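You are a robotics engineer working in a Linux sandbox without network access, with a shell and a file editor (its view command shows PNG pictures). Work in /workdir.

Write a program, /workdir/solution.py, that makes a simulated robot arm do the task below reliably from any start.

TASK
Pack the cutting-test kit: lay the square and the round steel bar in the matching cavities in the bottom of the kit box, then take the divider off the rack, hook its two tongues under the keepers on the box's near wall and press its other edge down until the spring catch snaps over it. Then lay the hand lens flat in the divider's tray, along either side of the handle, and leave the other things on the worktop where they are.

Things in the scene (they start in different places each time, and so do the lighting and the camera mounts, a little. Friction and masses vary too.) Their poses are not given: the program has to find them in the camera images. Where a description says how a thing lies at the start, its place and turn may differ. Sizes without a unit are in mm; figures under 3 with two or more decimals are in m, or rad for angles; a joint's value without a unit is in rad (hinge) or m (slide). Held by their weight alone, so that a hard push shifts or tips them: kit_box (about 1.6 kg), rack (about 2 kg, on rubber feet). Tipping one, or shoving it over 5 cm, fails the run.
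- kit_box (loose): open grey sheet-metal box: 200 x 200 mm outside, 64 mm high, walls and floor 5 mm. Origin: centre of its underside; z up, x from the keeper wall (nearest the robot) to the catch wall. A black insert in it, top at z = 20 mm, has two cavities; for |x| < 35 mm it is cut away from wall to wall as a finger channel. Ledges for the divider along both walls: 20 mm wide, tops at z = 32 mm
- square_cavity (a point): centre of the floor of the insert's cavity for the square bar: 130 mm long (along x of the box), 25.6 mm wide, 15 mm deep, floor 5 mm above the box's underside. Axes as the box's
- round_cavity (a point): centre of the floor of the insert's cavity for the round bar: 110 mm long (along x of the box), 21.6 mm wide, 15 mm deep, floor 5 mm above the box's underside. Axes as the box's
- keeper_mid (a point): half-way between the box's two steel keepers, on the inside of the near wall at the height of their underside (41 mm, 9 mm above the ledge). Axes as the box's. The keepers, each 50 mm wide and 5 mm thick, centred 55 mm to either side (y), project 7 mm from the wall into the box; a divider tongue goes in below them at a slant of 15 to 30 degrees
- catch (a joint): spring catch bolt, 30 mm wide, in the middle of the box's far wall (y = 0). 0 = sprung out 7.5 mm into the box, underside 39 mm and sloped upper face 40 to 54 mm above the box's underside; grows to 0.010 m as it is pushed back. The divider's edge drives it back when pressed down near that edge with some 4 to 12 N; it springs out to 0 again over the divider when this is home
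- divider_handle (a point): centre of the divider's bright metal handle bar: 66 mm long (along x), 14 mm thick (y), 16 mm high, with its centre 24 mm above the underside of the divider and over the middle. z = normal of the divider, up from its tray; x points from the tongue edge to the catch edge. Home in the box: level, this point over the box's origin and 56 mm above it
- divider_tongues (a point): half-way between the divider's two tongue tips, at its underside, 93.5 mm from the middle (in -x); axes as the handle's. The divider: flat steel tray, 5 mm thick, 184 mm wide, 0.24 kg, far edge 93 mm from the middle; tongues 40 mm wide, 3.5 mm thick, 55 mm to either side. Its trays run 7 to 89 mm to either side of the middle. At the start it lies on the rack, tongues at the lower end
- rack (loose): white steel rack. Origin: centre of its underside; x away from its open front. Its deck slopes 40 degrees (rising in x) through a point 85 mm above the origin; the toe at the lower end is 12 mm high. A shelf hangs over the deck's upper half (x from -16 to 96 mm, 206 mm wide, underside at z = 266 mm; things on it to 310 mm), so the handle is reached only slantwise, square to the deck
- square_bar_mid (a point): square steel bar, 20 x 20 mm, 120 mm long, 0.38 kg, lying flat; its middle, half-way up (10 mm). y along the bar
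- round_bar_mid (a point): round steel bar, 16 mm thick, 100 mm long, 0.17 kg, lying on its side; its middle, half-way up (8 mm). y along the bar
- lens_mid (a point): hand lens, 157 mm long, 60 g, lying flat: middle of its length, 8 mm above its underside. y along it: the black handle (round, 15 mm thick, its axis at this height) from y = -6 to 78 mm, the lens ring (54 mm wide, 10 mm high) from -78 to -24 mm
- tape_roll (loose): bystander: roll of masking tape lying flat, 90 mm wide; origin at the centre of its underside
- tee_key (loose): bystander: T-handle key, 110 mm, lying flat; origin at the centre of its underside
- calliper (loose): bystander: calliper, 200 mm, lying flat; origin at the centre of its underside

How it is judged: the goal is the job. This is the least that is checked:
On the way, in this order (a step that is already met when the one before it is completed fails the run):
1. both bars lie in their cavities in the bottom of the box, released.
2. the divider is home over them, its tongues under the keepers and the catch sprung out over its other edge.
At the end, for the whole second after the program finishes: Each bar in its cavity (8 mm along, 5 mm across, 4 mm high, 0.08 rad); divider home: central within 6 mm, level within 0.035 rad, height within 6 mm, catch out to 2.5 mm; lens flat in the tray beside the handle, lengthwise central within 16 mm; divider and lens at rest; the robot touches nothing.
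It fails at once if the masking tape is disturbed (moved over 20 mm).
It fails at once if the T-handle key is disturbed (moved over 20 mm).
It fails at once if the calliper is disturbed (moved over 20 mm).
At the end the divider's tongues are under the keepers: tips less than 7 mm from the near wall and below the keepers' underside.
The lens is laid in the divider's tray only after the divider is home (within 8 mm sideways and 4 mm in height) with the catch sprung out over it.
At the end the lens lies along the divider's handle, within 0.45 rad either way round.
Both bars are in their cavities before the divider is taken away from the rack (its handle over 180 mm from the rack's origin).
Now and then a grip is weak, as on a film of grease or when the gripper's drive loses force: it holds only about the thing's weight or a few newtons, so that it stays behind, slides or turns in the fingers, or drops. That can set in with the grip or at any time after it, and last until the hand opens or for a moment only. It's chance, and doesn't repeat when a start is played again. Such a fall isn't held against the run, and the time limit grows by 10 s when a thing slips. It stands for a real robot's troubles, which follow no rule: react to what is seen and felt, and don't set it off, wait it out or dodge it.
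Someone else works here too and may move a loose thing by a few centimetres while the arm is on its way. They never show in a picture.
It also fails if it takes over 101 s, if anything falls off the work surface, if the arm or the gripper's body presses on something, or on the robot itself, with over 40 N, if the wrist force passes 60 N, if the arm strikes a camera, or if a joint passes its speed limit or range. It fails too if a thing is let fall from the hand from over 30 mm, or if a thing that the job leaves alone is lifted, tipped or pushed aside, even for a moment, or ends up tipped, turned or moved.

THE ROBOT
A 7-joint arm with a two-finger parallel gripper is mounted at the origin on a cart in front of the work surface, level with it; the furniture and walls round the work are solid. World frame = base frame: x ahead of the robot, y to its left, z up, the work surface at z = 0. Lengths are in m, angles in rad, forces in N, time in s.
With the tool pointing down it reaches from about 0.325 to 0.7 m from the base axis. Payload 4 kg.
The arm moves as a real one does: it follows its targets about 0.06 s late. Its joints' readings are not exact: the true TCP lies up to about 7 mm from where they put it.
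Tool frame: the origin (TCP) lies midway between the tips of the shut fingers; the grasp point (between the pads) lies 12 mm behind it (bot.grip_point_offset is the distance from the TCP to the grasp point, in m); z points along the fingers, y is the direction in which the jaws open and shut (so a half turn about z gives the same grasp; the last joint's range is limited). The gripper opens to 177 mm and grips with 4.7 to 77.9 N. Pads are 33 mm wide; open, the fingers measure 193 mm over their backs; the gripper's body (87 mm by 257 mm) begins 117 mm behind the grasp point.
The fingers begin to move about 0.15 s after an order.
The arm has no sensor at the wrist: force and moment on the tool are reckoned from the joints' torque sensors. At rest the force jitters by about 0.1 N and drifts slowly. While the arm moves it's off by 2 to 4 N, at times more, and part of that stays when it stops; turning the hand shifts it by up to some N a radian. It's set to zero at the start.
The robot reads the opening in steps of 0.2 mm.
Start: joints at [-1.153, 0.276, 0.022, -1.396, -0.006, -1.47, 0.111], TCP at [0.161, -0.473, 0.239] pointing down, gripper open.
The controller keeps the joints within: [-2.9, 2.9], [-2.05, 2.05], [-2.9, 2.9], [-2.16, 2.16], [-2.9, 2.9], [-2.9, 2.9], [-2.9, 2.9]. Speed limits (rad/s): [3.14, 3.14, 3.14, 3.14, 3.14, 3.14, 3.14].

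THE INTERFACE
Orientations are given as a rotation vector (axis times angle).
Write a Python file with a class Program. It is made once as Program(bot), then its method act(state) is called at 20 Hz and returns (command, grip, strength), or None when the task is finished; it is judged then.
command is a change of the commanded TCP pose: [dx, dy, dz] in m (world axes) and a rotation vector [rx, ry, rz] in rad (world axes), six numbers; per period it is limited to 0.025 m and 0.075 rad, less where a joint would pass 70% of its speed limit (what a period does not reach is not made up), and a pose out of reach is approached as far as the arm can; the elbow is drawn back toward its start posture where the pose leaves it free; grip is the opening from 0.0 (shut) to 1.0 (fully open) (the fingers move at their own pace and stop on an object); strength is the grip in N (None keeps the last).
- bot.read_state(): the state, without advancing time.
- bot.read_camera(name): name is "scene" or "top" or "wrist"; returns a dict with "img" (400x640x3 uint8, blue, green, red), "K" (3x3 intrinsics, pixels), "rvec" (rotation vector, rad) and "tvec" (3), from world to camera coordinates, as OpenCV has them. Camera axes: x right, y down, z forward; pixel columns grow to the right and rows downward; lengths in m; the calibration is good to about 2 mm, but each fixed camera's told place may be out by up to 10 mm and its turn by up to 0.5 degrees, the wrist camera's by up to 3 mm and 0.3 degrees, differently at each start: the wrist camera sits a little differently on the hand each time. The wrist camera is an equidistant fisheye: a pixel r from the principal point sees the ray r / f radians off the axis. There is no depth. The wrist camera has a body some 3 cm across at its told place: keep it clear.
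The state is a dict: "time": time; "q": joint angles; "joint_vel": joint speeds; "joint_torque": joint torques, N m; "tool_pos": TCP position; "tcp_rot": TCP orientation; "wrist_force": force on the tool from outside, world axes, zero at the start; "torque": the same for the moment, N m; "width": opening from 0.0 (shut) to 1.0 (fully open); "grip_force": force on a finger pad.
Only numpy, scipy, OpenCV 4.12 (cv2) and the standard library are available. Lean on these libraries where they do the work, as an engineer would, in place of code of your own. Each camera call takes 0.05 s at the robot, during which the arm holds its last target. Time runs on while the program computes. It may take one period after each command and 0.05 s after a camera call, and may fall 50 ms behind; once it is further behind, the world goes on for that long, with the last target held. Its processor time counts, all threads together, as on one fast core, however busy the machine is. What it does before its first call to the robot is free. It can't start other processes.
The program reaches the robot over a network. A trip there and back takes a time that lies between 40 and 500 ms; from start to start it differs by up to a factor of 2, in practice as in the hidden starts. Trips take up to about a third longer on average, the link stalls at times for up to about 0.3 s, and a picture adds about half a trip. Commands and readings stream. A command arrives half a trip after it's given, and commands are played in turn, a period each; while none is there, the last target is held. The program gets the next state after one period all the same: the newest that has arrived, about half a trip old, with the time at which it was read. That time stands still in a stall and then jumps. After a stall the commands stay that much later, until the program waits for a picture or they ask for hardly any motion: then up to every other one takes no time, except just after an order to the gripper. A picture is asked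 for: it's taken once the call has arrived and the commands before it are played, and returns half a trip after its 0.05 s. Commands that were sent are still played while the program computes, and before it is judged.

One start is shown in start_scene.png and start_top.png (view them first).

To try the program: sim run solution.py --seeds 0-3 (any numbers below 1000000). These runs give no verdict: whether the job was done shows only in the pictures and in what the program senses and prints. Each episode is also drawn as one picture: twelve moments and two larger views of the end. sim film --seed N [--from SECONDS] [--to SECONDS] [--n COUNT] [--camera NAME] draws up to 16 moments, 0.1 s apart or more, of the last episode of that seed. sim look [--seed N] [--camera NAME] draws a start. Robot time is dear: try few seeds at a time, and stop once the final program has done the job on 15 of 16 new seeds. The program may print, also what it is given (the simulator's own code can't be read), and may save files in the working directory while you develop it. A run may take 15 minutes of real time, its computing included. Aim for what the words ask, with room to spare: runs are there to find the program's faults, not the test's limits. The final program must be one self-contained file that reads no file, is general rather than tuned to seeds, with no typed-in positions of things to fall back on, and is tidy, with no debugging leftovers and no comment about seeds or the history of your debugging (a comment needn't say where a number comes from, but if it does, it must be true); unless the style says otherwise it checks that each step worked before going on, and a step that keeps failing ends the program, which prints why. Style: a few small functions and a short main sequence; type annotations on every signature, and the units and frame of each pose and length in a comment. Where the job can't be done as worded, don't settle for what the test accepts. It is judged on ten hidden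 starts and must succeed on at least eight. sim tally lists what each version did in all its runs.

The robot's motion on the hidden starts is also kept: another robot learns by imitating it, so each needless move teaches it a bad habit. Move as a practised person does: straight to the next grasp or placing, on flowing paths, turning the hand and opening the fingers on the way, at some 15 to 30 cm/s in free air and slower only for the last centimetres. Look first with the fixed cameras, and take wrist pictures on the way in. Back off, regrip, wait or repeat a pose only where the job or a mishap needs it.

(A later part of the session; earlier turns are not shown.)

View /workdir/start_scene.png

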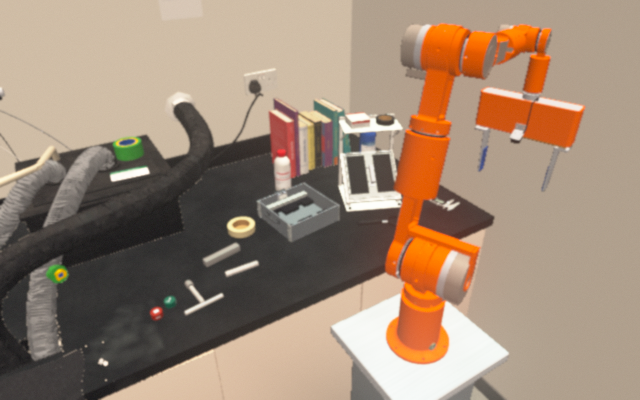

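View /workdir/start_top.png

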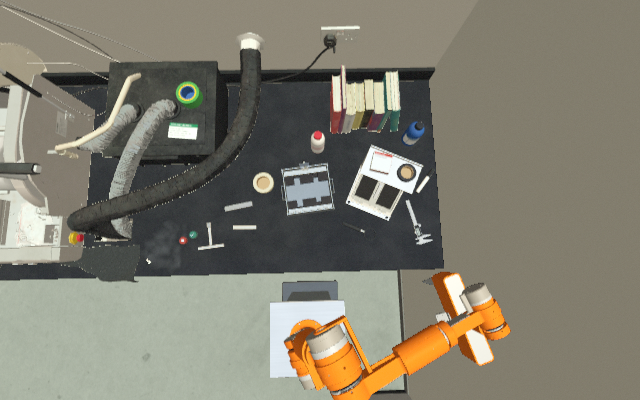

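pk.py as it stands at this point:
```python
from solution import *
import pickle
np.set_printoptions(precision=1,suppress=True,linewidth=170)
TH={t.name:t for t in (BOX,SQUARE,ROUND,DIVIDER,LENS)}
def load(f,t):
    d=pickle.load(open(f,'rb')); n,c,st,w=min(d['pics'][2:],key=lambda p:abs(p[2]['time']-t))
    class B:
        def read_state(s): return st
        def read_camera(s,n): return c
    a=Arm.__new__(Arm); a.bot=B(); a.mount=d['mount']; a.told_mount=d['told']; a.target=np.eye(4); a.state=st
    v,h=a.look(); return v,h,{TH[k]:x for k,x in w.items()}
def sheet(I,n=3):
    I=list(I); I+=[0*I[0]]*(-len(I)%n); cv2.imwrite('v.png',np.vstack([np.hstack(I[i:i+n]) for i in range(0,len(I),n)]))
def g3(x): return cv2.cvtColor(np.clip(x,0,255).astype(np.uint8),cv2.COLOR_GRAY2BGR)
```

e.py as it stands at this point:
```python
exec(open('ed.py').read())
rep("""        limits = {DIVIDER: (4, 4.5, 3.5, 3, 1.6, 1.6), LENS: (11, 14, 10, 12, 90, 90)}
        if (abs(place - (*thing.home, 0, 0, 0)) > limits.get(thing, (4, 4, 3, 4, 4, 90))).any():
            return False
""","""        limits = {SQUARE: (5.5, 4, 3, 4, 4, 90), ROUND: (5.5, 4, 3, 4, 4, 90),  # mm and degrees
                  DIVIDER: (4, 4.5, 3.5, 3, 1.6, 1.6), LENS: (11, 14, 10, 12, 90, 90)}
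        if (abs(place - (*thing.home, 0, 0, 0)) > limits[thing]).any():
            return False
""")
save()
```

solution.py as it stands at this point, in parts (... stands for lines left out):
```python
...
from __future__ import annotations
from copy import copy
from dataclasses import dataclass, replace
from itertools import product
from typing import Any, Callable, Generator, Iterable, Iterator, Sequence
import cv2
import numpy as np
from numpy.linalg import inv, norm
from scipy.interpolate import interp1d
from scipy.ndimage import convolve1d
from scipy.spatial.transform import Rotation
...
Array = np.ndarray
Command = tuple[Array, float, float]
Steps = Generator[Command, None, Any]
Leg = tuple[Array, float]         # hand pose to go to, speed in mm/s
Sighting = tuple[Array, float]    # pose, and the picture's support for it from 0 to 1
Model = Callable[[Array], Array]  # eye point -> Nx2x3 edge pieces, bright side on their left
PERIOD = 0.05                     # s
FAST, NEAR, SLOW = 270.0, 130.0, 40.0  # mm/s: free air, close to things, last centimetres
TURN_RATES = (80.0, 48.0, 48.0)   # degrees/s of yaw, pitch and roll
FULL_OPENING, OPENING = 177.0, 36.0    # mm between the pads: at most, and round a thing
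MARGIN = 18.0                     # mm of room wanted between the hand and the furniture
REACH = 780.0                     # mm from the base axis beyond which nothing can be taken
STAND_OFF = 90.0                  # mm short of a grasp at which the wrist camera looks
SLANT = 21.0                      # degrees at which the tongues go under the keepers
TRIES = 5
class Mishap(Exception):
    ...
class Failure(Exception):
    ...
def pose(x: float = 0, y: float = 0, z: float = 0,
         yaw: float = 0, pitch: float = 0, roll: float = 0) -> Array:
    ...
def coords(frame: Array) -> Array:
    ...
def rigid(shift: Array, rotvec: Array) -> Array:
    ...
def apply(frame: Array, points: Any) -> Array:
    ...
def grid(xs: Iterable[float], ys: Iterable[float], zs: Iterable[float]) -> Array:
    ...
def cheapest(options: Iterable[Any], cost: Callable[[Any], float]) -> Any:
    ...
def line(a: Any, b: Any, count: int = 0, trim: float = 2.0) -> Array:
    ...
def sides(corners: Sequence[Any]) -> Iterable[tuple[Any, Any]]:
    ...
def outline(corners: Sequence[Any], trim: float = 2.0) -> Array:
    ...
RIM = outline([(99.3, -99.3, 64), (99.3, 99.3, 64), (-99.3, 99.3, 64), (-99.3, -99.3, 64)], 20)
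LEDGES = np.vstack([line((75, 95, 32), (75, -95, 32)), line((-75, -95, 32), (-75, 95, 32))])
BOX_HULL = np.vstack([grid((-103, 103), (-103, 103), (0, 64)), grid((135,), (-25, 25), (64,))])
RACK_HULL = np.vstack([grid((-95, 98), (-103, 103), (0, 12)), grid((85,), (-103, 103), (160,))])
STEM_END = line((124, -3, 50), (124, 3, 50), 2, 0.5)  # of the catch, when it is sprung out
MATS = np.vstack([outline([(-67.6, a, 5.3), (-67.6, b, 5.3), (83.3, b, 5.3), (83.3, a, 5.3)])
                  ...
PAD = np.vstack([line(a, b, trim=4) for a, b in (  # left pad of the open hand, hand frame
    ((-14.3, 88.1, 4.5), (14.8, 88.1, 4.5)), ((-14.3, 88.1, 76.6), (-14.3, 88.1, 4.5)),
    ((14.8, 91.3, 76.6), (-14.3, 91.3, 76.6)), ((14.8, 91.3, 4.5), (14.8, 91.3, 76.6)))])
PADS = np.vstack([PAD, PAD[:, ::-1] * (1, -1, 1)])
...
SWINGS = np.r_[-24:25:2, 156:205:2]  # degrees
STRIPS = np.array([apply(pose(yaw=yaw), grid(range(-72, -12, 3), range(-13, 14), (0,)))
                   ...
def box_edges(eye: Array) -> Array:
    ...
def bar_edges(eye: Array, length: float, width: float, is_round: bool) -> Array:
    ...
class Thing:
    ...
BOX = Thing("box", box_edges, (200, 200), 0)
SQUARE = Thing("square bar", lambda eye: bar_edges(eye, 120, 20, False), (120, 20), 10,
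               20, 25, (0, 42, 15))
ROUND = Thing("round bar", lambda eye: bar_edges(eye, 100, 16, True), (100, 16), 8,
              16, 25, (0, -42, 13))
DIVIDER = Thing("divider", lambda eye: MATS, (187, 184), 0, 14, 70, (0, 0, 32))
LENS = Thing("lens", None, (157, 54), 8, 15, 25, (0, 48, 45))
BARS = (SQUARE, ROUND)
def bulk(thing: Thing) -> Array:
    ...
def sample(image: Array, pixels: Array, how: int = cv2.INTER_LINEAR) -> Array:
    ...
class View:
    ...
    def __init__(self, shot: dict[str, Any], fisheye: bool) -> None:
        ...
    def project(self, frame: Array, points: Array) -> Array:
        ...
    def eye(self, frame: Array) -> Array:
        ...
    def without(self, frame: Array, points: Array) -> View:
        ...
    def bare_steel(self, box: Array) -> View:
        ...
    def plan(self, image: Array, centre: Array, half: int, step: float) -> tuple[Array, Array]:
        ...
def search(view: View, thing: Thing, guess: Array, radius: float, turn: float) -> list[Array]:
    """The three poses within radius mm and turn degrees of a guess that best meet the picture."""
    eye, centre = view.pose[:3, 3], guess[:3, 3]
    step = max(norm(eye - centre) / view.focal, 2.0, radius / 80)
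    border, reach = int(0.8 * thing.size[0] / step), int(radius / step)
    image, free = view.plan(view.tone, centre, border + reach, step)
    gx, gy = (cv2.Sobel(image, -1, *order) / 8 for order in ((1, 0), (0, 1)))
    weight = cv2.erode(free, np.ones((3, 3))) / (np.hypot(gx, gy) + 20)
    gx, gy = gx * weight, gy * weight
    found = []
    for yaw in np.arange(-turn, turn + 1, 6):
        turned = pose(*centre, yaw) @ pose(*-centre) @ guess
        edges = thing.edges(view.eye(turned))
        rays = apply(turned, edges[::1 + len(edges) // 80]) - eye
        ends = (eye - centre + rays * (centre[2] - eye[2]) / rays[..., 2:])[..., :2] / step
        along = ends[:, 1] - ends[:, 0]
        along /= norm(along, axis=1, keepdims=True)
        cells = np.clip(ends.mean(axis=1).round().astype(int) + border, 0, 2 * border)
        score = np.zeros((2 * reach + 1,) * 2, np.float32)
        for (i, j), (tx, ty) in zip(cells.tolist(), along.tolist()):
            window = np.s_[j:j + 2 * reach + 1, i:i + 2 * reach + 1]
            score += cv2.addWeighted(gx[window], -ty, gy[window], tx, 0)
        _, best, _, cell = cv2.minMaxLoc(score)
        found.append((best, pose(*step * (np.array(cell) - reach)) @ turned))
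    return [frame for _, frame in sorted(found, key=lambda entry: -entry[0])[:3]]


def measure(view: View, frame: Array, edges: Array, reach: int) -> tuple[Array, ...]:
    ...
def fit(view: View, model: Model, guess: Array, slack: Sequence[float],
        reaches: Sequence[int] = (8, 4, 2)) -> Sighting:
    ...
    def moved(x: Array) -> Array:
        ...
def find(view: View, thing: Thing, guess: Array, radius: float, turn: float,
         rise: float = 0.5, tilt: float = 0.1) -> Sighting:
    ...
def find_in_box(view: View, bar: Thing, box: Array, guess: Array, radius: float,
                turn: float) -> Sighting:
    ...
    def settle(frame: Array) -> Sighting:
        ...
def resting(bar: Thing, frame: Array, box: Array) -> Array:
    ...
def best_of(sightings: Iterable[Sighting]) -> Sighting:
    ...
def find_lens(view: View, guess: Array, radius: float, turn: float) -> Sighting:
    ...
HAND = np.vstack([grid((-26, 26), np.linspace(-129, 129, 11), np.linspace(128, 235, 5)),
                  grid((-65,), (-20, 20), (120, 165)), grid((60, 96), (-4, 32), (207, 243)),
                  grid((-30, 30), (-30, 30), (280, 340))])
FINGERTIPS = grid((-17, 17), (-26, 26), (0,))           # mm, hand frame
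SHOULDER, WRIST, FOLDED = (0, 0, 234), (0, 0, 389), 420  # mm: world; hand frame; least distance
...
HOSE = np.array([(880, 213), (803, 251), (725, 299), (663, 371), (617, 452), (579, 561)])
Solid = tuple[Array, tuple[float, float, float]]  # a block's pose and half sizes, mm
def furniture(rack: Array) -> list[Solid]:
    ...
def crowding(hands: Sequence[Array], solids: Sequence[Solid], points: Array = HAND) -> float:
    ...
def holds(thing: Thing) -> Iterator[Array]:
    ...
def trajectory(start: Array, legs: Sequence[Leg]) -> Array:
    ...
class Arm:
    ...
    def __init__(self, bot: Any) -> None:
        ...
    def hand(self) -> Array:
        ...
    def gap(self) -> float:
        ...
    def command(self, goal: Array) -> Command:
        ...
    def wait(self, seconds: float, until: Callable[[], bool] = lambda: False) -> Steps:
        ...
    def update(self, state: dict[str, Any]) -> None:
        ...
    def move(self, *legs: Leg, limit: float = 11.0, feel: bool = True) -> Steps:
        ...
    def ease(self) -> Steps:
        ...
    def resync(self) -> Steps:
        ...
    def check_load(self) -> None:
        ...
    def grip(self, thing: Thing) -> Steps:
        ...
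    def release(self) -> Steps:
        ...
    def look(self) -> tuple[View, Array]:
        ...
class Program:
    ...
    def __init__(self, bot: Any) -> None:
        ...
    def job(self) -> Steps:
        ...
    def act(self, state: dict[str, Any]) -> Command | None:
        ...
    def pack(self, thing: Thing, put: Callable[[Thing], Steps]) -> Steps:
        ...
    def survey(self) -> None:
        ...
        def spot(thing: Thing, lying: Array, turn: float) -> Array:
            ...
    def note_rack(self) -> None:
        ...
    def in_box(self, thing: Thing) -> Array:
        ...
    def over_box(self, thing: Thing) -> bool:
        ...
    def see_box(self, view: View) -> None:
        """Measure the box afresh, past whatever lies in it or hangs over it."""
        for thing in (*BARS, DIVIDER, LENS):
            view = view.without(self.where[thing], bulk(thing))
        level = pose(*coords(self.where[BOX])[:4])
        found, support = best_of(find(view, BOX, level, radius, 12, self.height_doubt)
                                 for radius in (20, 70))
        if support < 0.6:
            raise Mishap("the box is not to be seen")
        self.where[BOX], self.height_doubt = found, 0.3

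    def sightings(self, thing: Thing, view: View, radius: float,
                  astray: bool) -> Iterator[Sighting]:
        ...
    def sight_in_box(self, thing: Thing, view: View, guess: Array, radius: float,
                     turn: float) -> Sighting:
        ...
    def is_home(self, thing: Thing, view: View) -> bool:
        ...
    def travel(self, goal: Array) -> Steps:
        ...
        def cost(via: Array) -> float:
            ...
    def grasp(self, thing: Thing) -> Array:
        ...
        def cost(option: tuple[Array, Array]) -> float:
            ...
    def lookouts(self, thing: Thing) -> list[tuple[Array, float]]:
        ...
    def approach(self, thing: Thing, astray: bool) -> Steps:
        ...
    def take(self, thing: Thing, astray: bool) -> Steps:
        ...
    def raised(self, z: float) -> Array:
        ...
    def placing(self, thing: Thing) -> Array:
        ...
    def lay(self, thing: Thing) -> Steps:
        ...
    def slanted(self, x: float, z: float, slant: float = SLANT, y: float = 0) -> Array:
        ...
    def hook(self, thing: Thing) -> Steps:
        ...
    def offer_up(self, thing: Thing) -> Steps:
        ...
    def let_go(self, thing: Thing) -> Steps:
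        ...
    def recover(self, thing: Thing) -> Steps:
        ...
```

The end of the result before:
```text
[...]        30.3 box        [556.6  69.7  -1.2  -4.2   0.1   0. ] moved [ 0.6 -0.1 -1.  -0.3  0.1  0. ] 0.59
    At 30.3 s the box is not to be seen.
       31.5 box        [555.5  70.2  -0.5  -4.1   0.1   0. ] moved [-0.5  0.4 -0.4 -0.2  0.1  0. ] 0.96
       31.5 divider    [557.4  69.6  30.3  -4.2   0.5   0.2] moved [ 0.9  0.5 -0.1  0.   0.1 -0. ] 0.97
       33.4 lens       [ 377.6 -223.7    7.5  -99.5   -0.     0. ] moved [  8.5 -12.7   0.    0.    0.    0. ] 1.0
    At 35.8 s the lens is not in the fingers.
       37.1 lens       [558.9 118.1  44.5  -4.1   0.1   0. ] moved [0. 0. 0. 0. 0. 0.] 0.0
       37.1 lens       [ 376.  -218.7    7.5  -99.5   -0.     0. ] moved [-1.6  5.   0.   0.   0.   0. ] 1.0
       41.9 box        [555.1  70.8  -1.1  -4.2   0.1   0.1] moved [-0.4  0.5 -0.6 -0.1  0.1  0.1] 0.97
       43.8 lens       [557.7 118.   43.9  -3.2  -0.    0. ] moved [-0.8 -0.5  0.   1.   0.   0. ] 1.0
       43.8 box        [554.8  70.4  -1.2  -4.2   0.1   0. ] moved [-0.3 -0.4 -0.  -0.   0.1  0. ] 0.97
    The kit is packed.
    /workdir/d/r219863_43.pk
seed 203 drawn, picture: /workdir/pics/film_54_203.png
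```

```bash
cd /workdir && cat > t8.py <<'EOF'
from pk import *
v,h,W=load('d/r219863_43.pk',30.3)
W[DIVIDER]=pose(556.5,69.1,30.4,-4.2,.4,.2)
for t in (*BARS,DIVIDER,LENS): v=v.without(W[t],bulk(t))
B=pose(556.6,69.7,-1.2,-4.2,.1)
e=box_edges(v.eye(B)); n,off,f,vis=measure(v,B,e,2)
im=cv2.resize(v.colour,None,fx=3,fy=3,interpolation=cv2.INTER_CUBIC)
for p,o,a,b in zip(v.project(B,e.mean(1)),off,f,vis):
    if b: cv2.circle(im,tuple(int(x) for x in (p+.5)*3),2,(0,255,0) if a and abs(o)<1.8 else (0,0,255),-1)
print(vis.sum(),f.sum())
cv2.imwrite('v.png',im[200:950,400:1500])
EOF
python3 t8.py
```

View /workdir/v.png

```text
85 58
```

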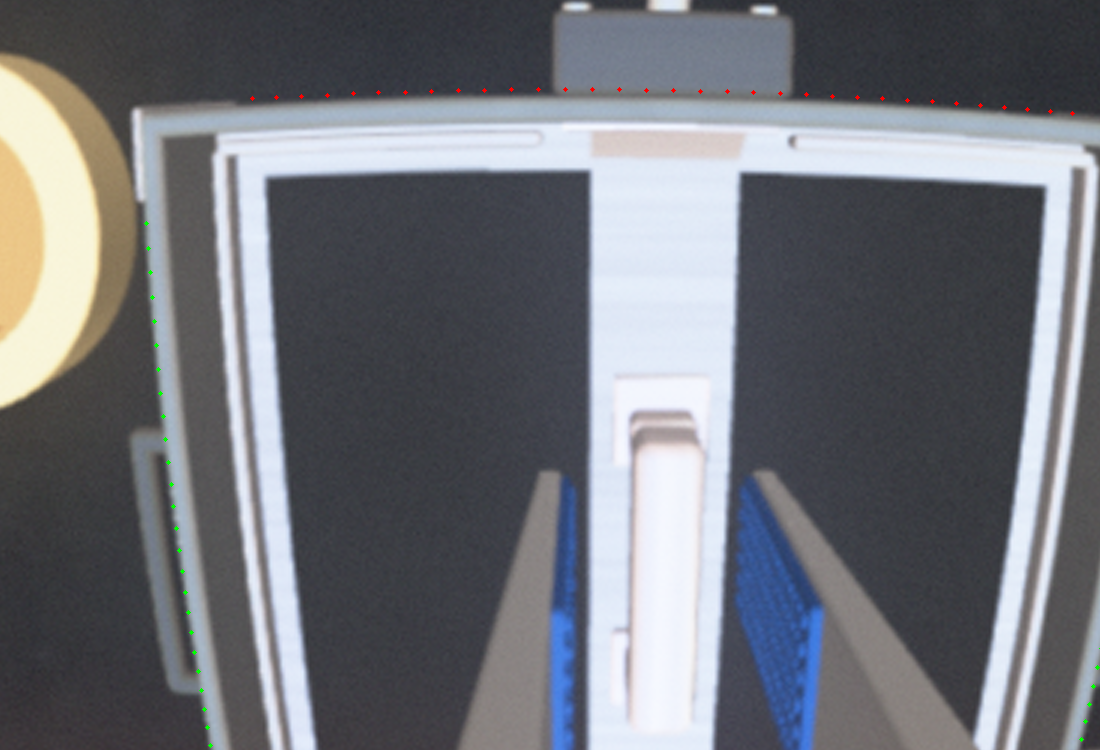

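```bash
cd /workdir && cat >> t8.py <<'EOF'
G=pose(556.1,69.8,-.2,-3.9)
for s in search(v,BOX,G,20,12):
    print('start',coords(s))
    for rs in ((6,),(6,4),(6,4,3),(6,4,3,2)):
        r=fit(v,box_edges,s,(8,8,.3,4,.1,.1),rs); print(rs,coords(r[0]),r[1])
n,off,f,vis=measure(v,G,e,6)
for m,o,a in zip(e.mean(1)[vis],off[vis],f[vis]): print(m,round(o,1),a,end=' | ')
EOF
python3 t8.py
```

```text
85 58
start [556.1  69.8  -0.2  -3.9  -0.    0. ]
(6,) [556.1  69.5  -0.6  -4.   -0.    0. ] 0.5977011494252874
(6, 4) [556.   69.8  -1.   -4.2   0.    0. ] 0.7294117647058823
(6, 4, 3) [555.   69.9  -1.1  -4.2   0.    0. ] 0.9433962264150944
(6, 4, 3, 2) [556.7  69.7  -1.2  -4.2   0.1   0. ] 0.5909090909090909
start [564.1  65.8  -0.2  -9.9  -0.    0. ]
(6,) [560.3  66.9  -0.   -8.4   0.   -0. ] 0.20930232558139536
(6, 4) [558.2  67.   -0.   -8.3   0.   -0. ] 0.22784810126582278
(6, 4, 3) [557.   67.2  -0.2  -9.1   0.    0. ] 0.22666666666666666
(6, 4, 3, 2) [556.3  67.5  -0.3  -9.1   0.    0. ] 0.2222222222222222
start [566.1  61.8  -0.2   2.1  -0.    0. ]
(6,) [569.2  65.   -0.1  -0.1   0.   -0. ] 0.2826086956521739
(6, 4) [569.9  65.9  -0.   -1.   -0.   -0. ] 0.3225806451612903
(6, 4, 3) [569.9  66.3  -0.1  -1.2  -0.   -0. ] 0.3333333333333333
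(6, 4, 3, 2) [569.9  66.6  -0.2  -1.6  -0.   -0. ] 0.3333333333333333
[76.9 99.3 64. ] 1.2 True | [72.1 99.3 64. ] 1.0 True | [67.3 99.3 64. ] 1.0 True | [62.5 99.3 64. ] 1.0 True | [57.7 99.3 64. ] 1.0 True | [52.9 99.3 64. ] 1.1 True | [48.1 99.3 64. ] 1.1 True | [43.3 99.3 64. ] 1.0 True | [38.4 99.3 64. ] 1.0 True | [33.6 99.3 64. ] 0.9 True | [28.8 99.3 64. ] 0.9 True | [24.  99.3 64. ] 0.8 True | [19.2 99.3 64. ] 0.8 True | [14.4 99.3 64. ] 0.8 True | [ 9.6 99.3 64. ] 1.0 True | [ 4.8 99.3 64. ] 0.9 True | [ 0.  99.3 64. ] 0.9 True | [-4.8 99.3 64. ] 0.9 True | [-9.6 99.3 64. ] 0.9 True | [-14.4  99.3  64. ] 0.9 True | [-19.2  99.3  64. ] 0.9 True | [-24.   99.3  64. ] 0.8 True | [-28.8  99.3  64. ] 0.7 True | [-33.6  99.3  64. ] 0.7 True | [-38.4  99.3  64. ] 0.7 True | [-43.3 -99.3  64. ] 1.3 True | [-38.4 -99.3  64. ] 1.2 True | [-33.6 -99.3  64. ] 1.1 True | [-28.8 -99.3  64. ] 1.0 True | [-24.  -99.3  64. ] 1.0 True | [-19.2 -99.3  64. ] -5.7 True | [-14.4 -99.3  64. ] -5.8 True | [ -9.6 -99.3  64. ] -5.9 True | [ -4.8 -99.3  64. ] -6.0 True | [  0.  -99.3  64. ] -6.1 True | [  4.8 -99.3  64. ] -6.2 True | [  9.6 -99.3  64. ] -6.4 True | [ 14.4 -99.3  64. ] 0.9 True | [ 19.2 -99.3  64. ] 0.8 True | [ 24.  -99.3  64. ] 0.8 True | [ 28.8 -99.3  64. ] 0.6 True | [ 33.6 -99.3  64. ] 0.3 True | [ 38.4 -99.3  64. ] 0.2 True | [ 43.3 -99.3  64. ] 0.2 True | [ 48.1 -99.3  64. ] 0.2 True | [ 52.9 -99.3  64. ] 0.1 True | [ 57.7 -99.3  64. ] 0.1 True | [ 62.5 -99.3  64. ] -0.0 True | [ 67.3 -99.3  64. ] -0.1 True | [ 72.1 -99.3  64. ] -0.1 True | [ 76.9 -99.3  64. ] -0.2 True |
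```

```bash
cd /workdir && cat > t9.py <<'EOF'
from pk import *
import glob
for f in sorted(glob.glob('d/r*.pk'))[5:]:
    d=pickle.load(open(f,'rb'))
    if 'mount' not in d: continue
    for n,c,st,w in d['pics'][2:]:
        if 'lens' not in w: continue
        v,h,W=load(f,st['time'])
        if norm(W[BOX][:2,3]-h[:2,3])>100 or abs(W[DIVIDER][2,3]-32)>6 or h[2,3]>140: continue
        o=[]
        for k in (1,.95):
            u=v
            for t in (*BARS,DIVIDER,LENS): u=u.without(W[t],bulk(t)*(k if t is DIVIDER else 1))
            r=find(u,BOX,pose(*coords(W[BOX])[:4]),20,12,.3); o+=[(coords(r[0])-coords(W[BOX]))[:4],round(r[1],2)]
        print(f,round(st['time'],1),round(h[2,3]),*o)
EOF
python3 t9.py
```

```text
d/r195268_50.pk 28.1 40 [-1.1  0.2 -0.6 -0.2] 0.96 [-1.1  0.2 -0.6 -0.2] 0.96
d/r195268_50.pk 33.8 96 [ 0.2  0.7  0.  -0. ] 0.97 [ 0.2  0.7  0.  -0. ] 0.97
d/r195268_50.pk 35.6 37 [-0.4 -0.2 -0.  -0. ] 0.91 [-0.4 -0.2 -0.  -0. ] 0.91
d/r195302_51.pk 28.1 41 [-1.1  0.2 -0.4 -0.2] 0.97 [-1.1  0.2 -0.4 -0.2] 0.97
d/r195302_51.pk 34.8 96 [ 0.1  0.8  0.1 -0. ] 0.97 [ 0.1  0.8  0.1 -0. ] 0.97
d/r195302_51.pk 36.6 38 [-0.3 -0.3  0.1 -0. ] 0.97 [-0.3 -0.3  0.1 -0. ] 0.97
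d/r195312_57.pk 29.8 40 [ 0.2 -0.4 -0.7 -0.2] 0.96 [ 0.2 -0.4 -0.7 -0.2] 0.96
d/r195312_57.pk 35.8 96 [-0.   0.9 -0.2  0. ] 0.97 [-0.   1.  -0.1  0. ] 0.97
d/r195312_57.pk 37.6 37 [-0.3 -0.5  0.  -0.1] 0.97 [-0.3 -0.5  0.  -0.1] 0.96
d/r195541_52.pk 29.7 39 [ 1.6  0.9 -1.6 -0. ] 0.85 [-3.1  0.3 -1.4  0.2] 0.85
d/r195541_52.pk 30.9 133 [-1.7  0.1  0.   0. ] 0.96 [-2.2  0.  -0.   0. ] 0.97
d/r195541_52.pk 37.2 96 [-0.7  0.4  0.3 -0.1] 0.9 [-0.7  0.3  0.2 -0.1] 0.86
d/r195541_52.pk 39.2 38 [-0.5 -0.2 -0.4  0. ] 0.93 [-0.5 -0.3 -0.5  0. ] 0.94
d/r197900_87.pk 34.3 41 [-0.7  0.  -0.7 -0.2] 0.97 [-0.7  0.  -0.7 -0.2] 0.97
d/r197900_87.pk 40.0 96 [-0.1  0.8 -0.2  0. ] 0.97 [-0.1  0.8 -0.2  0. ] 0.97
d/r197900_87.pk 43.8 129 [-0.1 -0.1 -0.  -0. ] 0.97 [-0.1 -0.2 -0.   0. ] 0.97
d/r198014_82.pk 34.9 36 [-0.4  0.4 -0.5 -0. ] 0.97 [-0.4  0.4 -0.5 -0. ] 0.97
d/r198014_82.pk 41.0 96 [ 0.1  0.4 -0.6 -0.1] 0.97 [ 0.1  0.4 -0.6 -0.1] 0.97
d/r198014_82.pk 44.9 129 [-0.1 -0.2 -0.1 -0. ] 0.97 [-0.1 -0.2 -0.1 -0. ] 0.97
d/r198613_88.pk 41.8 42 [-1.2  0.2 -0.4 -0.2] 0.97 [-1.2  0.2 -0.4 -0.2] 0.97
d/r198613_88.pk 43.0 134 [0.6 0.1 0.3 0.1] 0.97 [0.6 0.1 0.3 0.1] 0.97
d/r198613_88.pk 47.6 42 [-0.7  0.1 -0.3 -0.1] 0.97 [-0.7  0.1 -0.3 -0.1] 0.97
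d/r198613_88.pk 48.8 133 [0.6 0.2 0.3 0.1] 0.97 [0.6 0.2 0.3 0.1] 0.97
d/r198613_88.pk 53.2 41 [-0.6  0.1 -0.3 -0.1] 0.97 [-0.6  0.1 -0.3 -0.1] 0.97
d/r198613_88.pk 54.4 133 [0.8 0.2 0.3 0.1] 0.97 [0.8 0.2 0.3 0.1] 0.97
d/r198613_88.pk 59.0 41 [-0.7  0.  -0.3 -0. ] 0.97 [-0.7  0.  -0.3 -0. ] 0.97
d/r201274_70.pk 30.5 136 [1.3 0.9 0.1 0.3] 0.38 [1.3 0.9 0.1 0.3] 0.38
d/r201274_70.pk 35.4 41 [-0.3 -0.4 -0.6 -0.2] 0.97 [-0.3 -0.4 -0.6 -0.2] 0.97
d/r201502_72.pk 34.9 39 [-1.3 -0.3 -0.5 -0.3] 0.94 [-1.3 -0.3 -0.5 -0.3] 0.94
d/r201502_72.pk 46.4 95 [ 0.2  1.  -0.1 -0. ] 0.97 [ 0.2  1.  -0.1 -0. ] 0.97
d/r201502_72.pk 48.2 37 [-0.4 -0.5 -0.  -0. ] 0.97 [-0.4 -0.5 -0.  -0. ] 0.97
d/r201594_77.pk 35.8 38 [-1.5  0.  -0.3 -0.2] 0.96 [-1.4  0.  -0.2 -0.2] 0.97
d/r201594_77.pk 47.7 95 [ 0.3  0.6 -0.  -0.1] 0.97 [ 0.3  0.6 -0.  -0. ] 0.97
d/r201594_77.pk 49.4 37 [-0.4 -0.2  0.1  0. ] 0.97 [-0.4 -0.2  0.1  0. ] 0.97
d/r204586_66.pk 36.5 40 [-1.  -0.6 -0.3 -0.2] 0.97 [-1.  -0.6 -0.2 -0.2] 0.97
d/r204586_66.pk 42.2 96 [ 0.2  1.  -0.1  0. ] 0.97 [ 0.2  1.  -0.1  0. ] 0.97
d/r204586_66.pk 44.1 36 [-0.4 -0.5 -0.1 -0.1] 0.97 [-0.4 -0.5 -0.1 -0.1] 0.97
d/r204866_67.pk 36.2 41 [-1.2 -0.2 -0.6 -0.3] 0.97 [-1.2 -0.2 -0.6 -0.3] 0.97
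d/r204866_67.pk 49.9 94 [ 0.3  0.6 -0.2  0. ] 0.97 [ 0.3  0.6 -0.2  0. ] 0.97
d/r204866_67.pk 51.8 37 [-0.4 -0.3  0.  -0. ] 0.97 [-0.4 -0.3  0.  -0. ] 0.97
d/r216577_71.pk 35.0 41 [-1.1  0.1 -0.3 -0.2] 0.97 [-1.1  0.1 -0.3 -0.2] 0.97
d/r216577_71.pk 40.6 96 [ 0.2  0.7 -0.  -0. ] 0.97 [ 0.2  0.6 -0.1 -0. ] 0.97
d/r216577_71.pk 42.5 36 [-0.4 -0.2  0.1  0. ] 0.97 [-0.4 -0.2  0.1  0. ] 0.96
d/r219863_43.pk 30.3 40 [ 0.6 -0.1 -1.  -0.3] 0.59 [-1.  -0.  -1.  -0.2] 0.97
d/r219863_43.pk 31.5 132 [-0.5  0.4 -0.4 -0.2] 0.96 [-0.5  0.4 -0.4 -0.2] 0.97
d/r219863_43.pk 41.9 95 [-0.4  0.5 -0.6 -0.1] 0.97 [-0.4  0.5 -0.6 -0.1] 0.96
d/r219863_43.pk 43.8 37 [-0.3 -0.4 -0.  -0. ] 0.97 [-0.3 -0.4 -0.  -0. ] 0.97
```

```bash
cd /workdir && cat > e.py <<'EOF'
exec(open('ed.py').read())
rep("""            view = view.without(self.where[thing], bulk(thing))
        level""","""            share = 0.95 if thing is DIVIDER else 1  # the rim next to it has to stay in view
            view = view.without(self.where[thing], share * bulk(thing))
        level""")
rep('''    """The three poses within radius mm and turn degrees of a guess that best meet the picture."""''','''    """The three poses within radius mm and turn degrees of a guess that best fit the picture."""''')
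save()
EOF
python3 e.py; awk 'length>100{print FILENAME":"FNR": "length}' solution.py; sed -n '1,50p;/^class Arm/,$p' solution.py
```

```text
"""Pack the cutting-test kit: two bars into the box, the divider over them, the lens on top.

Lengths are in mm, angles in degrees and forces in N; metres and radians appear only at the
robot's interface. A pose is a 4x4 matrix, in the world frame unless its comment says otherwise.
Frames: the box's is the task's. A bar's is at its middle, x along it. The divider's is at the
middle of its underside, x towards the catch edge. The lens's is at its middle, x towards the
ring. The hand's is at the TCP, x towards the wrist camera, y across the jaws, z up the fingers.
"""
from __future__ import annotations

from copy import copy
from dataclasses import dataclass, replace
from itertools import product
from typing import Any, Callable, Generator, Iterable, Iterator, Sequence

import cv2
import numpy as np
from numpy.linalg import inv, norm
from scipy.interpolate import interp1d
from scipy.ndimage import convolve1d
from scipy.spatial.transform import Rotation

cv2.setNumThreads(1)

Array = np.ndarray
Command = tuple[Array, float, float]
Steps = Generator[Command, None, Any]
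Leg = tuple[Array, float]         # hand pose to go to, speed in mm/s
Sighting = tuple[Array, float]    # pose, and the picture's support for it from 0 to 1
Model = Callable[[Array], Array]  # eye point -> Nx2x3 edge pieces, bright side on their left

PERIOD = 0.05                     # s
FAST, NEAR, SLOW = 270.0, 130.0, 40.0  # mm/s: free air, close to things, last centimetres
TURN_RATES = (80.0, 48.0, 48.0)   # degrees/s of yaw, pitch and roll
FULL_OPENING, OPENING = 177.0, 36.0    # mm between the pads: at most, and round a thing
MARGIN = 18.0                     # mm of room wanted between the hand and the furniture
REACH = 780.0                     # mm from the base axis beyond which nothing can be taken
STAND_OFF = 90.0                  # mm short of a grasp at which the wrist camera looks
SLANT = 21.0                      # degrees at which the tongues go under the keepers
TRIES = 5


class Mishap(Exception):
    """A step did not work and has to be tried again."""


class Failure(Exception):
    """The job cannot go on."""


class Arm:
    """Moves, grips and takes pictures. Its generators yield one command a period."""

    def __init__(self, bot: Any) -> None:
        self.bot, self.state = bot, bot.read_state()
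        self.stalled = self.adrift = False
        self.target = pose(161.3, -473.2, 238.7, -71.17)  # commanded hand pose at the start
        self.opening, self.strength = FULL_OPENING, 30.0
        self.load: Thing | None = None
        # The wrist camera's pose in the hand frame: as told, and as its view of the pads has it.
        view = View(bot.read_camera("wrist"), True)
        blue, _, red = cv2.split(view.colour.astype(np.float32))
        view.light = 2 * np.clip(blue - red, 0, 70)
        hand, _ = fit(view, lambda eye: PADS, self.hand, (2, 2, 2, 0.15, 0.1, 0.1))
        self.told_mount, self.mount = inv(self.hand) @ view.pose, inv(hand) @ view.pose

    @property
    def hand(self) -> Array:
        """The hand's pose as last read."""
        return rigid(1000 * self.state["tool_pos"], self.state["tcp_rot"]) @ pose(roll=180)

    @property
    def gap(self) -> float:
        """The opening as last read, mm."""
        return FULL_OPENING * self.state["width"]

    def command(self, goal: Array) -> Command:
        """The command that shifts the target to this hand pose."""
        shift = (goal[:3, 3] - self.target[:3, 3]) / 1000
        turn = Rotation.from_matrix(goal[:3, :3] @ self.target[:3, :3].T).as_rotvec()
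        self.target = goal
        return np.r_[shift, turn], self.opening / FULL_OPENING, self.strength

    def wait(self, seconds: float, until: Callable[[], bool] = lambda: False) -> Steps:
        """Hold still for so long, or until the condition is met."""
        for _ in range(round(seconds / PERIOD)):
            if until():
                return
            yield self.command(self.target)

    def update(self, state: dict[str, Any]) -> None:
        """Take in a new reading, and note if a joint's limits may be cutting commands short."""
        self.stalled, self.state = state["time"] <= self.state["time"], state
        self.adrift |= bool(abs(state["joint_vel"]).max() > 1.9 or abs(state["q"][3]) > 2.13)

    def move(self, *legs: Leg, limit: float = 11.0, feel: bool = True) -> Steps:
        """Follow the legs; returns False if the force grew by over limit N and stopped it.

        A move that feels its way waits out stalls of the link, as it would be blind in them.
        """
        calm = self.state["wrist_force"]
        for point in trajectory(self.target, legs):
            yield from self.wait(1.0, lambda: not (feel and self.stalled))
            self.check_load()
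            force = self.state["wrist_force"]
            if norm(force - calm) > limit and norm(force) > norm(calm):
                yield from self.ease()
                yield from self.wait(0.3)
                return False
            yield self.command(pose(*point))
        return True

    def ease(self) -> Steps:
        """Take the target back to where the hand is held up, so that it stops pressing."""
        start, end = coords(self.target), coords(self.hand)
        for point in np.linspace(start, end, 3 + int(norm(end - start) / 8))[1:]:
            yield self.command(pose(*point))

    def resync(self) -> Steps:
        """After commands were cut short, let the arm settle and take its pose as the target."""
        yield from self.wait(0.7)
        self.target, self.adrift = self.hand, False

    def check_load(self) -> None:
        """Notice that the fingers have shut because their load is gone."""
        if self.load and self.gap < self.load.width - 5:
            name, self.load = self.load.name, None
            raise Mishap(f"the {name} is not in the fingers")

    def grip(self, thing: Thing) -> Steps:
        """Shut the fingers on a thing, and check by their gap that they have it squarely."""
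        self.opening, self.strength = 0.0, thing.strength
        yield from self.wait(1.5, lambda: self.gap < thing.width + 2)
        yield from self.wait(0.4, lambda: self.state["grip_force"] > 0.6 * thing.strength)
        if abs(self.gap - thing.width) > 5:
            yield from self.release()
            raise Mishap(f"the fingers have missed the {thing.name}")
        self.load = thing

    def release(self) -> Steps:
        """Open the fingers just enough to clear what they held."""
        self.opening, self.load = OPENING, None
        yield from self.wait(1.5, lambda: self.gap > OPENING - 6)

    def look(self) -> tuple[View, Array]:
        """A wrist picture with the gripper masked, and the hand's pose when it was taken."""
        view = View(self.bot.read_camera("wrist"), True)
        self.state = self.bot.read_state()
        hand = view.pose @ inv(self.told_mount)
        view.pose = hand @ self.mount
        view.free[int(view.centre[1] + 0.31 * view.focal):] = 0
        finger = np.vstack([grid((-17, 17), (-1, 9), (-1,)), grid((-18, 18), (-1, 14), (110,))])
        for side in (1, -1):
            view = view.without(hand, (finger + (0, self.gap / 2, 0)) * (1, side, 1))
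        return view, hand


class Program:
    """The job: one pick and one placing for each thing, each checked and repeated if need be."""

    def __init__(self, bot: Any) -> None:
        self.arm = Arm(bot)
        self.where: dict[Thing, Array] = {}  # each thing's pose, as last known
        self.rack = np.eye(4)                # the rack's pose, as last known
        self.solids: list[Solid] = []        # what the hand must keep clear of
        self.held = np.eye(4)                # pose of the thing in the fingers, hand frame
        self.way_out: list[Leg] = []         # legs that take the hand clear of where it is
        self.height_doubt = 4.0              # mm, of the worktop as the arm's joints put it
        self.steps = self.job()

    def job(self) -> Steps:
        """The main sequence."""
        self.survey()
        yield from self.pack(SQUARE, self.lay)
        yield from self.pack(ROUND, self.lay)
        yield from self.pack(DIVIDER, self.hook)
        yield from self.pack(LENS, self.lay)
        if self.way_out:
            yield from self.arm.move(*self.way_out, feel=False)
        print("The kit is packed.")

    def act(self, state: dict[str, Any]) -> Command | None:
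        """The command for the next period, or None once the job is done or given up."""
        self.arm.update(state)
        try:
            return next(self.steps, None)
        except Failure as reason:
            print(f"Stopped: {reason}.")
            return None

    def pack(self, thing: Thing, put: Callable[[Thing], Steps]) -> Steps:
        """Pick a thing up and put it home, taking up the work again after each mishap."""
        for attempt in range(TRIES):
            try:
                if not self.arm.load:
                    if (yield from self.approach(thing, astray=attempt > 0)):
                        return
                    yield from self.take(thing, astray=attempt > 0)
                yield from put(thing)
                yield from self.let_go(thing)
                return
            except Mishap as reason:
                print(f"At {self.arm.state['time']:.1f} s {reason}.")
                yield from self.recover(thing)
        raise Failure(f"the {thing.name} is not packed after {TRIES} tries")

    # ------------------------------------------------------------ seeing

    def survey(self) -> None:
        """Find everything roughly with the top camera, anywhere in front of the robot."""
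        view = View(self.arm.bot.read_camera("top"), False)

        def spot(thing: Thing, lying: Array, turn: float) -> Array:
            rough = find(view, thing, pose(550) @ lying, 380, turn)
            found, support = best_of([find(view, thing, rough[0], 25, 6), rough])
            if support < 0.5:
                raise Failure(f"the top camera does not show the {thing.name}")
            return found

        unshelved = replace(DIVIDER, edges=lambda eye: MATS[MATS[:, 0, 0] < 0])
        self.where[DIVIDER] = spot(unshelved, pose(z=85, pitch=40), 42)
        self.where[BOX] = spot(BOX, pose(), 30)
        self.note_rack()
        view = view.without(self.where[BOX], BOX_HULL)
        for frame, half in self.solids:
            view = view.without(frame, half * grid(*3 * [(-1, 1)]))
        for thing in (*BARS, LENS):
            self.where[thing] = spot(thing, pose(z=thing.height), 90 if thing in BARS else 180)

    def note_rack(self) -> None:
        """Place the rack under the divider, if that lies on it."""
        x, y, z, yaw, pitch, _ = coords(self.where[DIVIDER])
        if abs(pitch - 40) < 2 and abs(z - 85) < 10:
            self.rack = pose(x, y, 0, yaw)
            self.solids = furniture(self.rack)

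    def in_box(self, thing: Thing) -> Array:
        """The coords() of a thing in the box frame."""
        return coords(inv(self.where[BOX]) @ self.where[thing])

    def over_box(self, thing: Thing) -> bool:
        """Whether a thing, as last known, is in, on or above the box."""
        return bool(abs(self.in_box(thing)[:2]).max() < 115)

    def see_box(self, view: View) -> None:
        """Measure the box afresh, past whatever lies in it or hangs over it."""
        for thing in (*BARS, DIVIDER, LENS):
            share = 0.95 if thing is DIVIDER else 1  # the rim next to it has to stay in view
            view = view.without(self.where[thing], share * bulk(thing))
        level = pose(*coords(self.where[BOX])[:4])
        found, support = best_of(find(view, BOX, level, radius, 12, self.height_doubt)
                                 for radius in (20, 70))
        if support < 0.6:
            raise Mishap("the box is not to be seen")
        self.where[BOX], self.height_doubt = found, 0.3

    def sightings(self, thing: Thing, view: View, radius: float,
                  astray: bool) -> Iterator[Sighting]:
        """Search within radius mm of where a thing should be and, if astray, further afield."""
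        box = self.where[BOX]
        x, y, _, yaw, _, _ = coords(self.where[thing])
        reaches = ((radius, 24), (250, 90 if thing in BARS else 180))[:1 + astray]  # mm, degrees
        if thing is DIVIDER:
            tilt = 4 if astray or self.over_box(thing) else 0.1
            yield find(view, thing, self.where[thing], radius, 24, 3 + tilt, tilt)
            if astray:
                for roll, pitch, z in product((0, -20, 20, -40, 40), (0, 20, 40, -20), (15, 70)):
                    yield find(view, thing, pose(x, y, z, yaw, pitch, roll), 140, 30, 20, 8)
            return
        if thing in BARS:
            other = ROUND if thing is SQUARE else SQUARE
            view = view.without(self.where[other], bulk(other))
        if astray:
            yield self.sight_in_box(thing, view, box @ pose(*thing.home), 10, 0)
        for radius, turn in reaches:
            if self.over_box(thing) or radius > 100:
                for z in (37,) if thing is LENS else (5, 25, 45)[:1 + 2 * astray]:
                    guess = pose(x, y, box[2, 3] + z + thing.height, yaw)
                    yield self.sight_in_box(thing, view, guess, radius, turn)
            if not self.over_box(thing) or radius > 100:
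                outside = view.without(box, BOX_HULL).without(self.rack, RACK_HULL)
                yield find(outside, thing, pose(x, y, box[2, 3] + thing.height, yaw), radius, turn)

    def sight_in_box(self, thing: Thing, view: View, guess: Array, radius: float,
                     turn: float) -> Sighting:
        """A bar or the lens inside the box, within radius mm and turn degrees of a guess."""
        box = self.where[BOX]
        if thing is not LENS:
            return find_in_box(view.bare_steel(box), thing, box, guess, radius, turn)
        found, support = find(view, thing, guess, radius, turn)
        return found, support * (abs(coords(inv(box) @ found)[:2]).max() < 95)

    def is_home(self, thing: Thing, view: View) -> bool:
        """Whether a thing, as last seen, lies in its place, with room to spare."""
        place = self.in_box(thing)
        if thing is LENS:  # either tray will do
            place[1] = abs(place[1])
        if thing is not DIVIDER:
            place[3] = (place[3] + 90) % 180 - 90
        limits = {SQUARE: (5.5, 4, 3, 4, 4, 90), ROUND: (5.5, 4, 3, 4, 4, 90),  # mm and degrees
                  DIVIDER: (4, 4.5, 3.5, 3, 1.6, 1.6), LENS: (11, 14, 10, 12, 90, 90)}
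        if (abs(place - (*thing.home, 0, 0, 0)) > limits[thing]).any():
            return False
        return thing is not DIVIDER or measure(view, self.where[BOX], STEM_END, 3)[2].any()

    # ------------------------------------------------------------ moving

    def travel(self, goal: Array) -> Steps:
        """Take the way out, go on to a hand pose round whatever is in the way, and look()."""
        arm = self.arm
        points = np.vstack([HAND, apply(self.held, bulk(arm.load)) if arm.load else FINGERTIPS])
        solids = [*self.solids, (self.where[BOX] @ pose(15, 0, 30), (117, 115, 30))]
        a, b = coords(self.way_out[-1][0] if self.way_out else arm.target), coords(goal)
        bends = sorted(product((0, 40, 80, 130), (0, 30, 70), (0.5, 0.25, 0.75)),
                       key=lambda bend: bend[0] + bend[1])  # mm back, mm up, share of the way
        vias = (a + share * (b - a) + (-back, 0, up, 0, 0, 0) for back, up, share in bends)

        def cost(via: Array) -> float:
            path = np.r_[np.linspace(a, via, 6)[1:], np.linspace(via, b, 6)[1:-1]]
            return crowding([pose(*point) for point in path], solids, points)

        allowed = 4 * crowding([pose(*a), goal], solids, points) + 3
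        via = cheapest(vias, lambda via: max(cost(via) - allowed, 0))
        legs, self.way_out = [*self.way_out, (pose(*via), FAST), (goal, FAST)], []
        if not (yield from arm.move(*legs, limit=22, feel=False)):
            raise Mishap("the hand met something on its way")
        yield from arm.wait(PERIOD)
        view, hand = arm.look()
        error = coords(inv(arm.target) @ hand)
        if arm.adrift or norm(error[:3]) > 9 or norm(error[3:]) > 2:
            yield from arm.resync()
        return view, hand

    def grasp(self, thing: Thing) -> Array:
        """The hand pose for taking a thing that leaves most room, both here and in the box."""
        x, y, z, yaw, pitch, roll = coords(self.where[thing])
        frames = [pose(x, y, z, yaw, pitch, roll * (thing is DIVIDER))]
        if thing in BARS:  # either way round, as far as the last joint can turn
            off = abs((yaw - np.degrees(np.arctan2(y, x)) + 180) % 360 - 180)
            turns = sorted(((off, 0), (180 - off, 180)))
            frames = [frames[0] @ pose(yaw=flip) for turn, flip in turns if turn < 140]
        home = self.where[BOX] @ pose(*thing.home)

        def cost(option: tuple[Array, Array]) -> float:
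            hold, frame = option
            upright = pose(*coords(hold)[:5]) if thing in BARS else hold
            way_in = [frame @ hold @ pose(z=rise) for rise in (0, 45, 90)]
            return crowding([*way_in, home @ upright], self.solids)

        hold, self.where[thing] = cheapest(product(holds(thing), frames), cost)
        return self.where[thing] @ hold

    def lookouts(self, thing: Thing) -> list[tuple[Array, float]]:
        """Where else to seek a thing: poses that it may have, and how far to stand off (mm)."""
        last = self.where[thing]
        x, y, _, yaw, _, _ = coords(last)
        fallen = pose(x, y, thing.height, yaw)
        if thing is DIVIDER and not self.over_box(thing):
            fallen = self.rack @ pose(x=-190)  # slid off the deck
        return [(fallen, 140), (last, 160), (fallen, 210)]

    def approach(self, thing: Thing, astray: bool) -> Steps:
        """Go over a thing and locate it with the wrist camera; returns whether it is at home."""
        self.arm.opening = min(self.arm.opening, 100)
        stand_off, lookouts = STAND_OFF, self.lookouts(thing)
        for _ in range(6):
            view, _ = yield from self.travel(self.grasp(thing) @ pose(z=stand_off))
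            if astray and self.over_box(thing):
                self.see_box(view)
            found, support = best_of(self.sightings(thing, view, 70, astray))
            if support >= 0.78:
                shift = coords(inv(self.where[thing]) @ found)
                self.where[thing], stand_off = found, STAND_OFF
                if self.is_home(thing, view):
                    return True
                if norm(shift[:3]) < (20 if astray else 60) and norm(shift[3:5]) < 25:
                    return False
            elif lookouts:
                astray, (self.where[thing], stand_off) = True, lookouts.pop(0)
            else:
                break
        raise Failure(f"the {thing.name} is not to be found")

    def take(self, thing: Thing, astray: bool) -> Steps:
        """Come down on a thing and grip it."""
        arm = self.arm
        if thing is DIVIDER:
            self.note_rack()
        hand, arm.opening = self.grasp(thing), OPENING
        yield from arm.move((hand @ pose(z=50), NEAR),
                            (hand @ pose(z=18), SLOW if astray else NEAR), (hand, SLOW))
        if norm(arm.target[:3, 3] - hand[:3, 3]) > 7:
            raise Mishap(f"the fingers are held up above the {thing.name}")
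        yield from arm.grip(thing)
        x, _, z, _, pitch, roll = coords(inv(arm.hand) @ self.where[thing])
        self.held = pose(x, 0, z, 0, pitch, roll * (thing in (ROUND, LENS)))  # the pads align it
        if thing is DIVIDER:
            self.way_out = [(arm.target @ pose(z=15), NEAR), (arm.target @ pose(z=55), FAST)]
        else:
            self.way_out = [(self.raised(95), FAST)]

    def raised(self, z: float) -> Array:
        """The hand's target drawn back along the fingers, to at least z mm above the worktop."""
        hand = self.arm.target
        return hand @ pose(z=max(z - hand[2, 3], 0) / hand[2, 2])

    def placing(self, thing: Thing) -> Array:
        """The hand pose that has a thing at home; the round bar may roll to keep the hand clear."""
        leans = (0, -5, -10, -15) if thing is ROUND else (0,)
        homes = (pose(*thing.home) @ pose(z=0.7 - 0.3 * lean, roll=lean) for lean in leans)
        return cheapest((self.where[BOX] @ home @ inv(self.held) for home in homes),
                        lambda hand: crowding([pose(z=z) @ hand for z in (0, 45, 90)], self.solids))

    def lay(self, thing: Thing) -> Steps:
        """Carry a bar or the lens over its place in the box, look, and lower it."""
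        arm = self.arm
        hand = self.placing(thing)
        view, hand = yield from self.travel(pose(z=95 - hand[2, 3]) @ hand)
        self.where[thing] = hand @ self.held
        self.see_box(view)
        hand = self.placing(thing)
        yield from arm.move((pose(z=45) @ hand, NEAR), (pose(z=22) @ hand, NEAR), (hand, SLOW))
        if arm.target[2, 3] - hand[2, 3] > 24:
            raise Mishap(f"the {thing.name} is held up above its place")

    def slanted(self, x: float, z: float, slant: float = SLANT, y: float = 0) -> Array:
        """The hand pose that has the divider's tongue tips at (x, y, z) mm in the box frame."""
        return self.where[BOX] @ pose(x, y, z, pitch=slant) @ pose(x=93.5) @ inv(self.held)

    def hook(self, thing: Thing) -> Steps:
        """Get the divider's tongues under the keepers, swing it down, press it past the catch."""
        tips = apply(inv(self.where[BOX]) @ self.where[thing], (-93.5, 0, 0))  # mm, box frame
        if norm(tips - (-93, 0, 32)) > 4.5:
            yield from self.offer_up(thing)
        self.way_out = []
        slant = coords(inv(self.where[BOX]) @ self.arm.target @ self.held)[4]
        swing = [(self.slanted(-95, 32.5, share * slant), SLOW) for share in (0.67, 0.33)]
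        yield from self.arm.move(*swing, (self.slanted(-95, 32, 0), 30),
                                 (self.slanted(-95, 27.5, -1), 20), limit=24)
        yield from self.arm.wait(0.2)
        yield from self.arm.ease()

    def offer_up(self, thing: Thing) -> Steps:
        """Bring the divider in from the side, so that the box shows past it, and hook it in."""
        arm = self.arm
        if self.over_box(thing) and self.way_out:
            self.way_out = [(pose(z=50) @ arm.target, NEAR)]
        stops = (self.slanted(-82 - back, 92, y=y) for y in (-60, 60) for back in (0, 25, 50))
        view, hand = yield from self.travel(cheapest(stops, lambda at: crowding([at], self.solids)))
        guesses = (hand @ pose(pitch=pitch) @ self.held for pitch in (0, -12, 12, -24, 24, -36))
        found, support = best_of(find(view, thing, guess, 24, 0, 8, 4) for guess in guesses)
        if support < 0.8:
            raise Mishap("the divider is not to be seen in the fingers")
        x, _, z, _, pitch, _ = coords(inv(hand) @ found)
        self.held, self.where[thing] = pose(x, 0, z, 0, pitch), found
        self.see_box(view)
        if not (yield from arm.move((self.slanted(-82, 78), NEAR), (self.slanted(-82, 44), 70),
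                                    (self.slanted(-82, 33), SLOW), (self.slanted(-95, 33), SLOW))):
            yield from arm.move((pose(*8 * self.where[BOX][:3, 0]) @ arm.target, SLOW))
            raise Mishap("the tongues do not go under the keepers")

    def let_go(self, thing: Thing) -> Steps:
        """Open the fingers and make sure that the thing lies at home."""
        arm = self.arm
        self.where[thing] = arm.target @ self.held
        yield from arm.release()
        self.way_out = [(self.raised(95), FAST)]
        view, _ = arm.look()
        found, support = best_of(self.sightings(thing, view, 16, astray=False))
        if support > 0.6:
            self.where[thing] = found
        self.see_box(view)
        if support <= 0.6 or not self.is_home(thing, view):
            raise Mishap(f"the {thing.name} does not lie in its place")

    def recover(self, thing: Thing) -> Steps:
        """Plan the hand's way out after a mishap, and reckon where a dropped thing went."""
        arm = self.arm
        if arm.load:
            self.where[thing] = arm.target @ self.held
            self.way_out = [(pose(z=max(130 - arm.target[2, 3], 0)) @ arm.target, NEAR)]
            return
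        if arm.opening == 0:  # shut on nothing: the thing has stayed behind or fallen
            x, y, _, yaw, _, _ = coords(arm.hand @ self.held)
            if norm(self.where[thing][:2, 3] - (x, y)) > 60:
                self.where[thing] = pose(x, y, 60, yaw)
            yield from arm.release()
        self.way_out = [(self.raised(80), NEAR)]
```

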